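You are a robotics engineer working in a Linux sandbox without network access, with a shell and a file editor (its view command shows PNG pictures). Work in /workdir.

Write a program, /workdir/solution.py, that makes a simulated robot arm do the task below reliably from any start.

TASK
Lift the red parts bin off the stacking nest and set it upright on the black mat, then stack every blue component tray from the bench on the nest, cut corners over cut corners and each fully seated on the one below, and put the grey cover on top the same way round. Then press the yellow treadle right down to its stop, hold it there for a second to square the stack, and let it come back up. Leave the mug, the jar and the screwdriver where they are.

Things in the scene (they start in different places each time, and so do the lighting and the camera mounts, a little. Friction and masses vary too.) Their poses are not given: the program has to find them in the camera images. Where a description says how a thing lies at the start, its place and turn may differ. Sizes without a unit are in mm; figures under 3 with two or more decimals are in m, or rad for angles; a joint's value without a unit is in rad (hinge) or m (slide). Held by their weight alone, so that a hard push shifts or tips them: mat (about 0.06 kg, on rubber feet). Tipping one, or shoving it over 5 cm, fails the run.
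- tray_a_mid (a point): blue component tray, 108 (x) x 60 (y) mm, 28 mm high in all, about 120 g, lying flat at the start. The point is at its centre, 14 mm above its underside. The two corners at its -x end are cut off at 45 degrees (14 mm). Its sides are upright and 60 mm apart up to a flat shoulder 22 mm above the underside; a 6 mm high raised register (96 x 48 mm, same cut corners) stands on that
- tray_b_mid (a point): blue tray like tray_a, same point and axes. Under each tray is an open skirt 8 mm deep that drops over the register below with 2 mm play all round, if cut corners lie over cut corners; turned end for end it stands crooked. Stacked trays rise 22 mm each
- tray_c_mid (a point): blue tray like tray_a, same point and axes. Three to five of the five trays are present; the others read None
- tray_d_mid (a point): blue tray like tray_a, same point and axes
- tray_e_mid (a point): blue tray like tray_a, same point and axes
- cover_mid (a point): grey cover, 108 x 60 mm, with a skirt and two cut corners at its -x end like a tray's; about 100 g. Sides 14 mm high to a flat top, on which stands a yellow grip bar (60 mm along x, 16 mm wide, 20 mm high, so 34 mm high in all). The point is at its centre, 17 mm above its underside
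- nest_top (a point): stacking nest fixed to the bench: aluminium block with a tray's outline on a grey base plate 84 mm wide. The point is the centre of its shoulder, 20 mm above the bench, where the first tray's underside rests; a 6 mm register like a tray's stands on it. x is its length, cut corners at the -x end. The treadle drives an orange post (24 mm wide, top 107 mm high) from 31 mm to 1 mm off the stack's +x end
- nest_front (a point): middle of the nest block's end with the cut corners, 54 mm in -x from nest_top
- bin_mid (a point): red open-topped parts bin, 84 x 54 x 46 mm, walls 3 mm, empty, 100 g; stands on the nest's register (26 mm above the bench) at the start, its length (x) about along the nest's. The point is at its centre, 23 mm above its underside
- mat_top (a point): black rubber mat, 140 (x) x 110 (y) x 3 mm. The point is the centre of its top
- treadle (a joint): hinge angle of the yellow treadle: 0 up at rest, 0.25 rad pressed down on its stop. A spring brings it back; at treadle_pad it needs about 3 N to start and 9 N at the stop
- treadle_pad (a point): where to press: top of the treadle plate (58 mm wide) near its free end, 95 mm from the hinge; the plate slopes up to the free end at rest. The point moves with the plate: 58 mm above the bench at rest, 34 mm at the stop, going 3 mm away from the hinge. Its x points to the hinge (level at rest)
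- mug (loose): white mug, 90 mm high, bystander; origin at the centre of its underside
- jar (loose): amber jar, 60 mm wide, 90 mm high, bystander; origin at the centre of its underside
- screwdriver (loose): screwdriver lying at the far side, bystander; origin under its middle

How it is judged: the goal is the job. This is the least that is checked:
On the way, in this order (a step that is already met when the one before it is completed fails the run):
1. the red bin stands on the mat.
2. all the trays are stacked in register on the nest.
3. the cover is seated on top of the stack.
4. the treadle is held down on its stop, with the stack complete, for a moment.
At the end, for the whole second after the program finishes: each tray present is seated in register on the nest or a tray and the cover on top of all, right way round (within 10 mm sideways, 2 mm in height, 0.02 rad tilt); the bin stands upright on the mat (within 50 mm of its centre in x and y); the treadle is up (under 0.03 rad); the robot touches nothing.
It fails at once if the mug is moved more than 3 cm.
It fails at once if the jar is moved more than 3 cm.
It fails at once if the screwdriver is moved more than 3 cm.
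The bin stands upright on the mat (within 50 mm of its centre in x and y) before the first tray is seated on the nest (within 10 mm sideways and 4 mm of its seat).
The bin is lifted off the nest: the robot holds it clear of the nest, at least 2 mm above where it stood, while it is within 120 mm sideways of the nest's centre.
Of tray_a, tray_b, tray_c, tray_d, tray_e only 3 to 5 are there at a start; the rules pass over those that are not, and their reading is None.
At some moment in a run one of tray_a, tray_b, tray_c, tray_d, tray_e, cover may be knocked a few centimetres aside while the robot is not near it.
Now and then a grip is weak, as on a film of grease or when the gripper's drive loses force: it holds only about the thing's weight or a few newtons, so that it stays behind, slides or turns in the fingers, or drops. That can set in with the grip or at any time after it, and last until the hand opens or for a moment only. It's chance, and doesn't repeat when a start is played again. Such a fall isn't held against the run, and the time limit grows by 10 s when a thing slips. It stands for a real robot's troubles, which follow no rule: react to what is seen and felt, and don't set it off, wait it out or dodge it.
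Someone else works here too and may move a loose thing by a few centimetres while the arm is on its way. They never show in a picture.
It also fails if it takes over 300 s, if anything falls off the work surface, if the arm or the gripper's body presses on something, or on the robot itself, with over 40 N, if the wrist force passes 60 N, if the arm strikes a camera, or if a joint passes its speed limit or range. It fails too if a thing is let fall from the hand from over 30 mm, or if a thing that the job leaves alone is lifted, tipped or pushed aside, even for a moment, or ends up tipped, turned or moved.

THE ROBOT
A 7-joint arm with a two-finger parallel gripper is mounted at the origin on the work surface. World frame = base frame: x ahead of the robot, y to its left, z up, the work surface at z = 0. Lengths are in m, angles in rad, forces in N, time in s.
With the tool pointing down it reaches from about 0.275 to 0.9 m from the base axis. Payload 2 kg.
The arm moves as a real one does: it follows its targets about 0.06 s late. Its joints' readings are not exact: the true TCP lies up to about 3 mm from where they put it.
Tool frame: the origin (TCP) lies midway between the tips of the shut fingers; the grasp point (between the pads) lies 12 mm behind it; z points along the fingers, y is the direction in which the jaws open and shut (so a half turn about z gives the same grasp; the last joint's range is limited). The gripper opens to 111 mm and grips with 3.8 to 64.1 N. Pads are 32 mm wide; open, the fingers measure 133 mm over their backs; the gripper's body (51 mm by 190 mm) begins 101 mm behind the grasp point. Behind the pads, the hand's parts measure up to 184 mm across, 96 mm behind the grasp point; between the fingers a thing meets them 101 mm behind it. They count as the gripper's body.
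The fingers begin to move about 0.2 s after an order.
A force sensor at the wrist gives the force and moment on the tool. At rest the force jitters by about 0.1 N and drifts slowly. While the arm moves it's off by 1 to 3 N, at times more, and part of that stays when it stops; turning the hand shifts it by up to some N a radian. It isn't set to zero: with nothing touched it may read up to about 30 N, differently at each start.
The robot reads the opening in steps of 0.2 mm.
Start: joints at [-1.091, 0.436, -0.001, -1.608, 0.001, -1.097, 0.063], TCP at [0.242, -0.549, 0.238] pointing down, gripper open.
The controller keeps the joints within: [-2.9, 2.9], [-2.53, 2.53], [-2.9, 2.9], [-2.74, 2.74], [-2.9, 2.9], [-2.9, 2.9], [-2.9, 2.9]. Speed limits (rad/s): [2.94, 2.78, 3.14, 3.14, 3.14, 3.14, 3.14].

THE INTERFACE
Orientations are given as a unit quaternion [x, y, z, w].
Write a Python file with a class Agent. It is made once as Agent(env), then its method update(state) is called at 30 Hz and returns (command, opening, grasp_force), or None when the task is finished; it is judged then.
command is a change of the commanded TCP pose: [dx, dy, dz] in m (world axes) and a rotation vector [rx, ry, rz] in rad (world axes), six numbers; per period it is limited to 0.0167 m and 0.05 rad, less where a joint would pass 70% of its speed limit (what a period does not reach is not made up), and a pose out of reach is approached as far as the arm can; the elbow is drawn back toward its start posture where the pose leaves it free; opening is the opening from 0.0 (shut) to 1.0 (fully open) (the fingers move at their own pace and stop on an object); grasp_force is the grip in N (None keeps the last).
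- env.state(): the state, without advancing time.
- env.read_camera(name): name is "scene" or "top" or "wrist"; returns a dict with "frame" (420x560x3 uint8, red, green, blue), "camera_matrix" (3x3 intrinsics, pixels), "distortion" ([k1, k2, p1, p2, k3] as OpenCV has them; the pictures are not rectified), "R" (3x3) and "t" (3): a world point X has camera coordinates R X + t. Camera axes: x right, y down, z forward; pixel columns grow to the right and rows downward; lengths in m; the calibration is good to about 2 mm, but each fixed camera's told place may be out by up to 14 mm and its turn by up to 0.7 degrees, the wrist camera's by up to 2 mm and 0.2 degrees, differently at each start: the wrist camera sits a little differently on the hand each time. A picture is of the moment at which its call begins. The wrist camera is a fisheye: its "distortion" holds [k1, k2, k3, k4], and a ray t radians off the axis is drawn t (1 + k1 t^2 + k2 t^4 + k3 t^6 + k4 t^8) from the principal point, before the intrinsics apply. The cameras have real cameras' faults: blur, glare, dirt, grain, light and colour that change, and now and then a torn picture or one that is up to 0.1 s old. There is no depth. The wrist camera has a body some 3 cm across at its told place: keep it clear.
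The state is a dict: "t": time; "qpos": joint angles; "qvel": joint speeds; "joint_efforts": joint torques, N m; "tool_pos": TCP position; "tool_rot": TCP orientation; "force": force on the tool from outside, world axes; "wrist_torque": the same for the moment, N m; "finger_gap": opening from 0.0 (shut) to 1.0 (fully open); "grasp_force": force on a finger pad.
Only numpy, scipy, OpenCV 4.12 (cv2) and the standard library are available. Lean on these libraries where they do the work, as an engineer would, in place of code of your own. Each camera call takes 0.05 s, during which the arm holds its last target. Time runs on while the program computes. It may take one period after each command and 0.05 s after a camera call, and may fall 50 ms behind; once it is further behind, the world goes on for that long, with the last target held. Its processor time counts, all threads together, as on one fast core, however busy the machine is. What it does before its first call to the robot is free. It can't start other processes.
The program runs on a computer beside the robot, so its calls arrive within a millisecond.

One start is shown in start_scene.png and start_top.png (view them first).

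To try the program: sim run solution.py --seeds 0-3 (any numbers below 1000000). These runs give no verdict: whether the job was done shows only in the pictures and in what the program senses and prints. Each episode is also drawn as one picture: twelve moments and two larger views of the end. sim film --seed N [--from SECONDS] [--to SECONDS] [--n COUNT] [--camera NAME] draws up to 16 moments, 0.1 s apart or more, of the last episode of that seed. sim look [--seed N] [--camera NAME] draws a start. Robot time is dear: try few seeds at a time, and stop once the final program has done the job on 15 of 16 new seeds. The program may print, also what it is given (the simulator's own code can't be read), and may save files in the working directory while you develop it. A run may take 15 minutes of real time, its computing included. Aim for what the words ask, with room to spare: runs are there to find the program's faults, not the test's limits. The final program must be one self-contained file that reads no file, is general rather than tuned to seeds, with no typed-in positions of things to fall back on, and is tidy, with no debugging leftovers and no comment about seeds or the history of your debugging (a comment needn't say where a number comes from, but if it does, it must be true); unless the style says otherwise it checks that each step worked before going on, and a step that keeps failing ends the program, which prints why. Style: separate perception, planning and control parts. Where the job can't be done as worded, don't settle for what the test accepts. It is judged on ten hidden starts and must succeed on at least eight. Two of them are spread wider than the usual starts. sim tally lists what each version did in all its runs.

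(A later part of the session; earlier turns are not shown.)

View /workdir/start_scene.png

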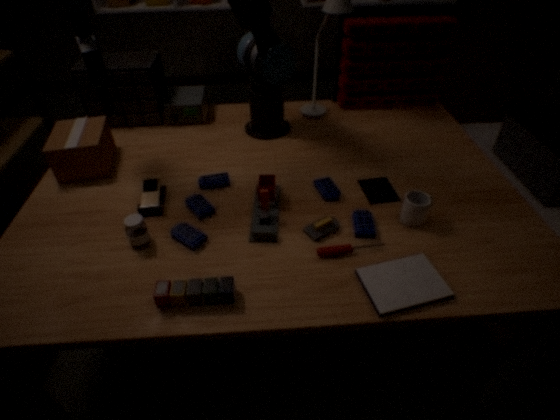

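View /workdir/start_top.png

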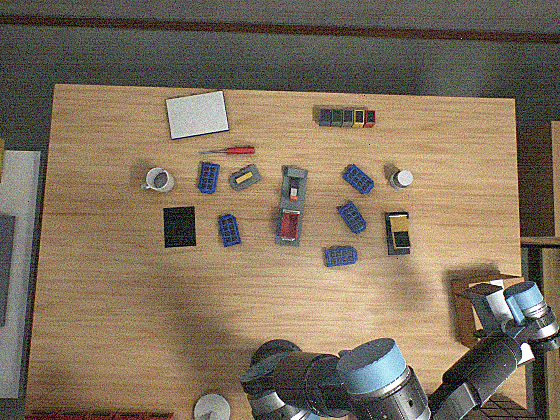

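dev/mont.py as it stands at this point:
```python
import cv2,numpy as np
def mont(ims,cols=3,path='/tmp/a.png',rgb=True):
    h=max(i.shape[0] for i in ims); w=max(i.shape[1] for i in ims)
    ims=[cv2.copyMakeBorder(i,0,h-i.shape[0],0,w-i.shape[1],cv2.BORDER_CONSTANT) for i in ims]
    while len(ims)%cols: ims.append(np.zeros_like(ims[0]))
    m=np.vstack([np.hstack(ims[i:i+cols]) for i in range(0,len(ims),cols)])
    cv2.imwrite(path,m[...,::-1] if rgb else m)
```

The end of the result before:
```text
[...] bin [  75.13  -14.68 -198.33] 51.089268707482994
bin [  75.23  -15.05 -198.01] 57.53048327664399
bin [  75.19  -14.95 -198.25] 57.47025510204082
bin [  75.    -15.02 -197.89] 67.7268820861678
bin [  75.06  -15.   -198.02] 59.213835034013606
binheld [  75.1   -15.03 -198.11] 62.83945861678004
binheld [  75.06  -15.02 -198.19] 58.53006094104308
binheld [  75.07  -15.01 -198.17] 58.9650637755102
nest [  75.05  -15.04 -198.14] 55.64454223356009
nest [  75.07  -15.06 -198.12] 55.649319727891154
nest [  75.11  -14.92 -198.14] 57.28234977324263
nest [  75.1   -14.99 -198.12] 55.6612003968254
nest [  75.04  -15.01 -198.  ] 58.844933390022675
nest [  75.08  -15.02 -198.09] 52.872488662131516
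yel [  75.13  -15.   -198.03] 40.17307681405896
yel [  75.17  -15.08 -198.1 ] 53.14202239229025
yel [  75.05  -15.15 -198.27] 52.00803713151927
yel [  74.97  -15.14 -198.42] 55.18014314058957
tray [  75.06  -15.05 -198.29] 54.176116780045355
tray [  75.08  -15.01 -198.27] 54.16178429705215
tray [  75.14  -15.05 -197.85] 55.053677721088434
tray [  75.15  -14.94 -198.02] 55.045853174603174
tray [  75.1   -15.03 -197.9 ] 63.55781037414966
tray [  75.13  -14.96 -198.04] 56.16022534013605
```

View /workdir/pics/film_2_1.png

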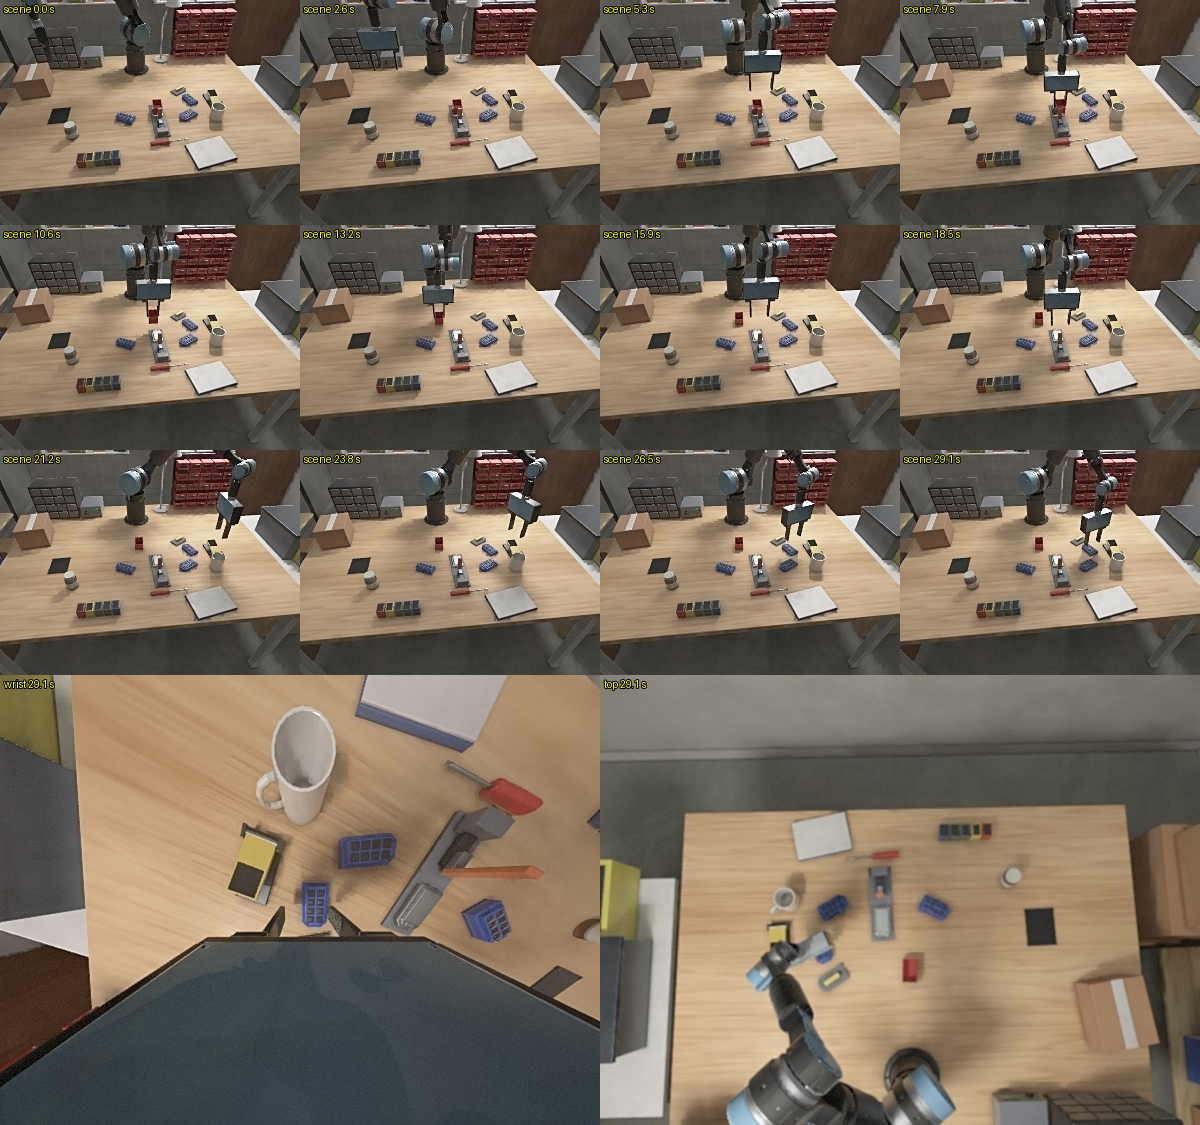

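```bash
cd /workdir; mkdir -p data/top data/wr; for s in $(seq 1 48); do f=$(sim look --seed $s --camera top | awk '{print $2}'); mv $f data/top/$s.png; done; for s in $(seq 1 20); do f=$(sim look --seed $s --camera wrist | awk '{print $2}'); mv $f data/wr/$s.png; done; cd dev; python3 -c "
from mont import *
mont([cv2.imread(f'../data/top/{i}.png')[90:320,110:470] for i in range(9,49)],5,rgb=False)
mont([cv2.imread(f'../data/wr/{i}.png')[0:300,60:460] for i in range(1,21)],4,'/tmp/b.png',rgb=False)"; sim tally
```

View /tmp/a.png

View /tmp/b.png

```text
version 1, dev/probe0.py: 1 runs, on seeds 1; peak wrist force 0 N, highest fall 0 mm, largest shift of a thing to be left alone 0 mm
version 2, dev/probe1.py: 1 runs, on seeds 1; peak wrist force 6 N, highest fall 0 mm, largest shift of a thing to be left alone 0 mm
The program as it stands hasn't run.
```

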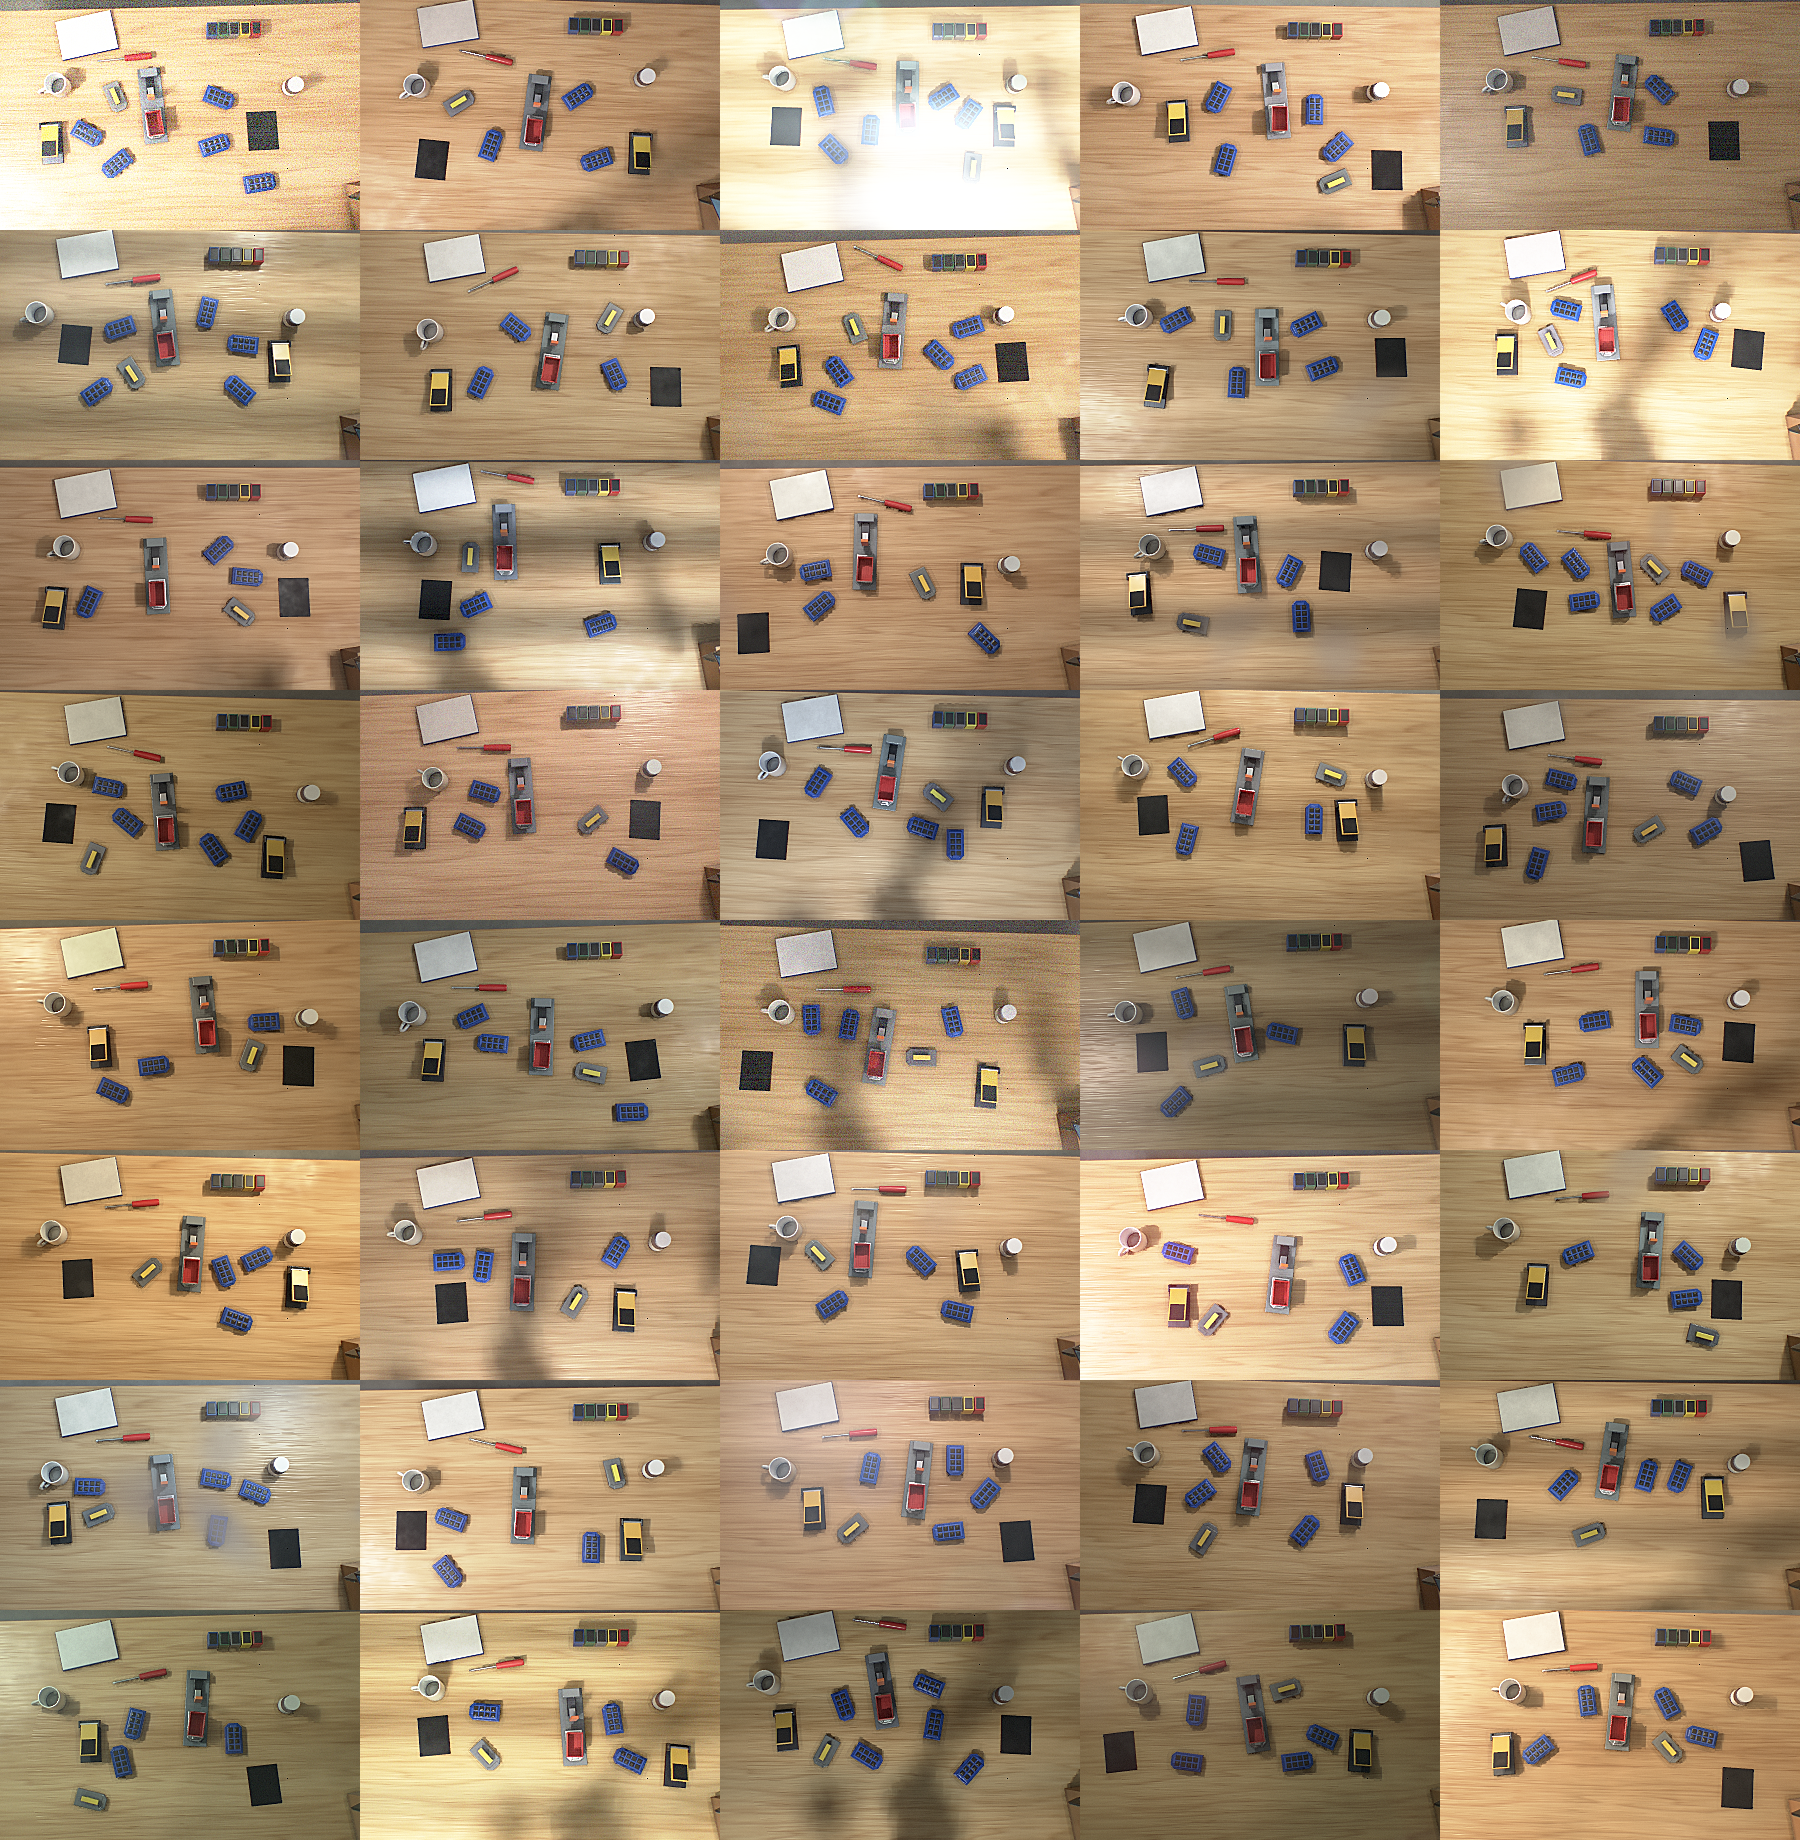

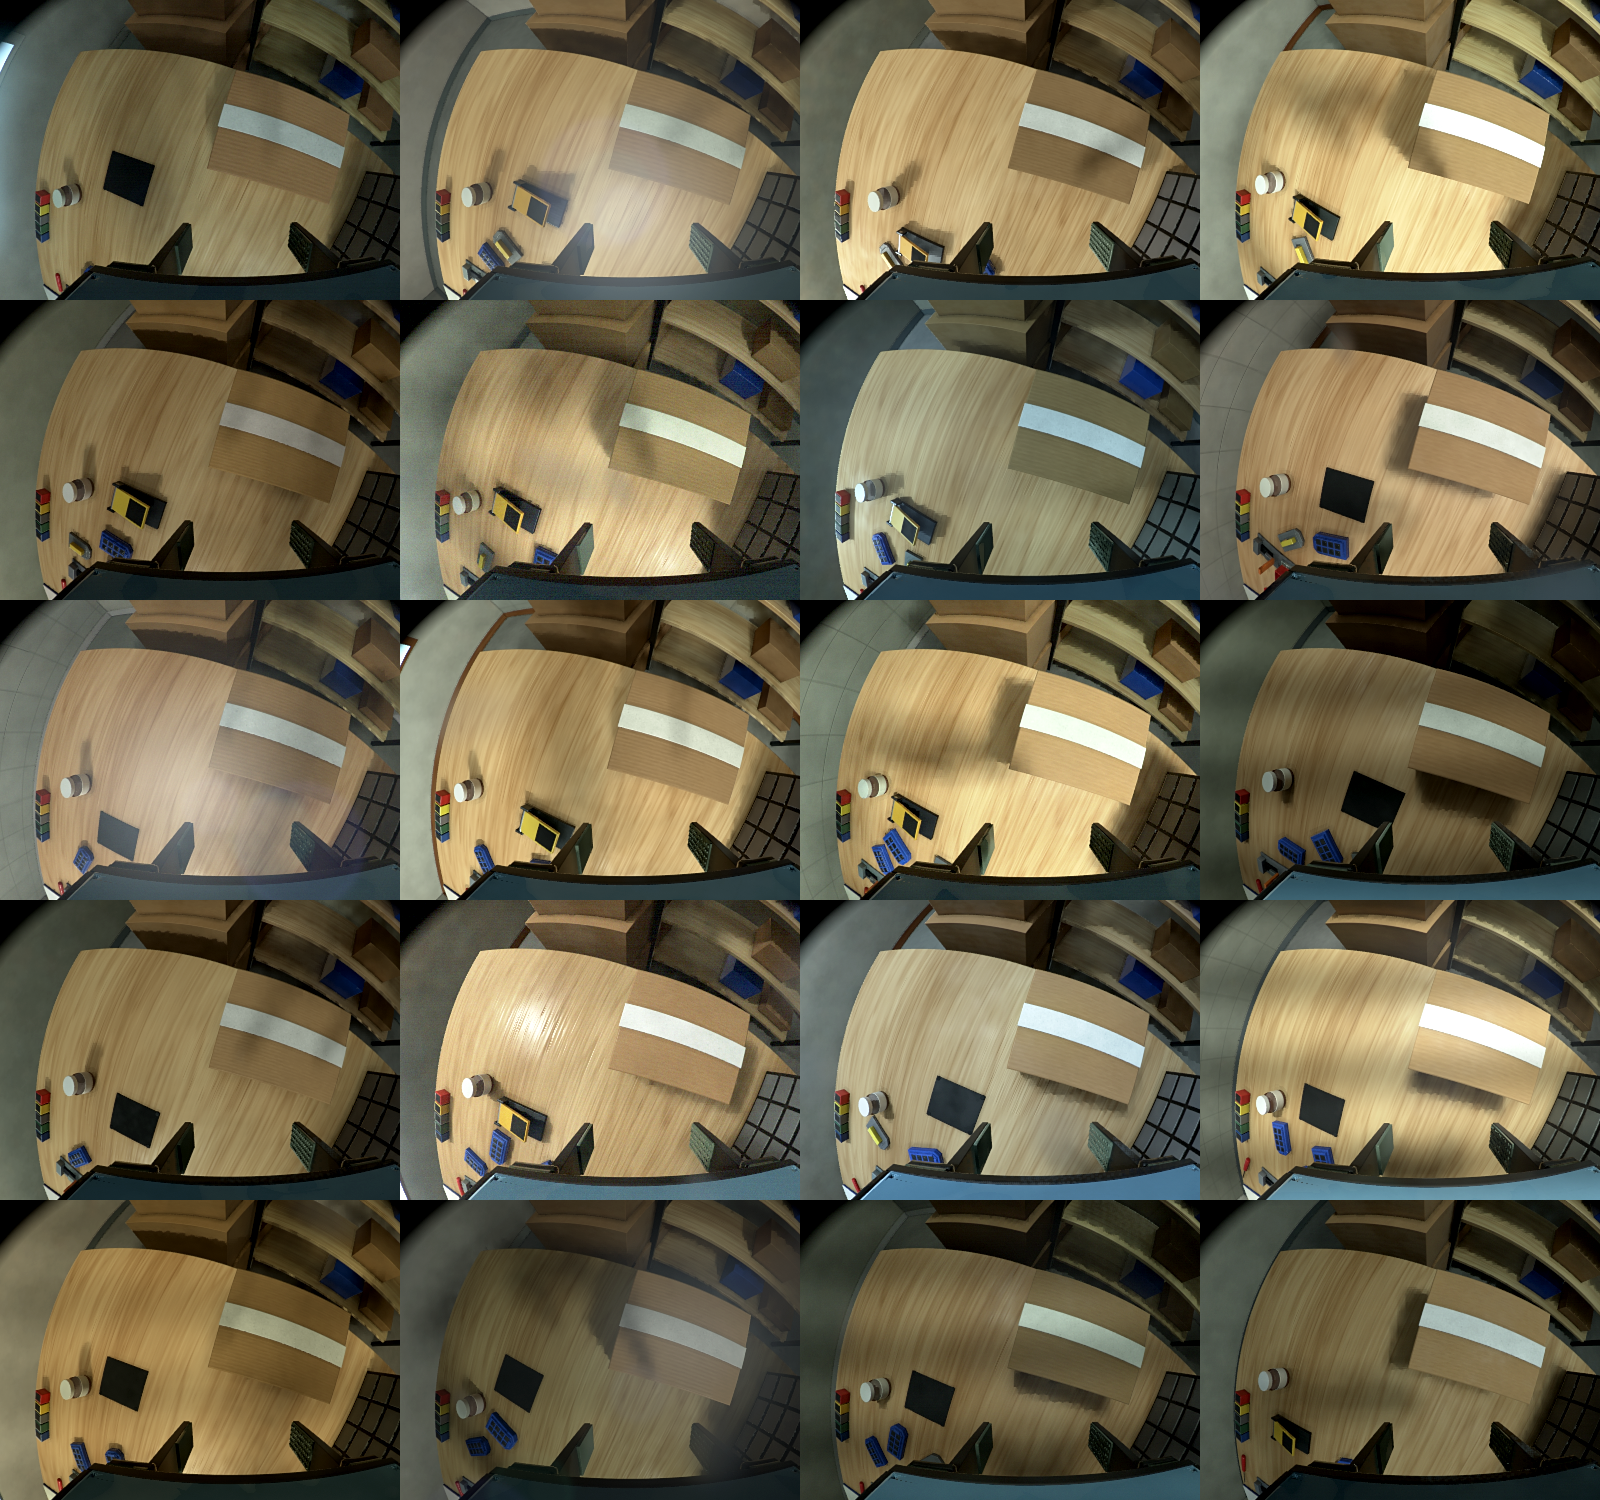

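```bash
cd /workdir; cat > dev/probe2.py <<'E'
import numpy as np, pickle, os
from scipy.spatial.transform import Rotation as Rot
class Agent:
    def __init__(s,env):
        s.env=env; s.g=s.run(); s.D=[]; s.log=[]
    def update(s,st):
        s.st=st; s.log.append(st)
        return next(s.g,None)
    def move(s,p,yaw,T):
        p=np.array(p,float); d=p-s.p; dy=yaw-s.yaw
        u=np.linspace(0,1,int(T*30)+1); u=u**3*(10-15*u+6*u*u)
        for a in np.diff(u): yield np.r_[d*a,0,0,dy*a],1.0,None
        s.p=p; s.yaw=yaw
        for i in range(5): yield np.zeros(6),1.0,None
        for i in range(3):
            c=s.env.read_camera('wrist'); c['st']=s.env.state(); s.D.append(c)
    def run(s):
        s.p=np.array(s.st['tool_pos']); R=Rot.from_quat(s.st['tool_rot']).as_matrix(); s.yaw=np.arctan2(R[1,0],R[0,0])
        yield from s.move([0.44,-0.36,0.2],0,1.6)
        for y in (-0.12,0.12,0.36): yield from s.move([0.44,y,0.2],0,1.1)
        pickle.dump((s.D,s.log),open('/workdir/data/p2_%d.pk'%int(abs(s.log[0]['force'][0])*1e4),'wb'))
E
sim run dev/probe2.py --seeds 2,9,11,18 2>&1 | tail -20; ls -lt data
```

```text
seed 2: ran (7.47 s)
  peaks (forces smoothed over 0.04 s; joint_speed as a share of its limit): {'wrist_N': 1.62, 'joint_speed': 0.31}
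seed 9: ran (7.47 s)
  peaks (forces smoothed over 0.04 s; joint_speed as a share of its limit): {'wrist_N': 1.62, 'joint_speed': 0.31}
seed 11: ran (7.47 s)
  peaks (forces smoothed over 0.04 s; joint_speed as a share of its limit): {'wrist_N': 1.62, 'joint_speed': 0.31}
seed 18: ran (7.47 s)
  peaks (forces smoothed over 0.04 s; joint_speed as a share of its limit): {'wrist_N': 1.62, 'joint_speed': 0.31}
seed 2 drawn, picture: /workdir/pics/film_6_2.png
seed 9 drawn, picture: /workdir/pics/film_6_9.png
seed 11 drawn, picture: /workdir/pics/film_6_11.png
seed 18 drawn, picture: /workdir/pics/film_6_18.png
4 run
total 58728
-rw-r--r-- 1 agent agent  8568091 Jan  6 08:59 p2_3985.pk
-rw-r--r-- 1 agent agent  8568091 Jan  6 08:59 p2_57838.pk
-rw-r--r-- 1 agent agent  8568091 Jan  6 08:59 p2_54251.pk
-rw-r--r-- 1 agent agent  8568091 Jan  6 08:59 p2_81027.pk
drwxr-xr-x 2 agent agent     4096 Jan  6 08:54 wr
drwxr-xr-x 2 agent agent     4096 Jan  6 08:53 top
-rw-r--r-- 1 agent agent 25850874 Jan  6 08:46 p1_0.pk
```

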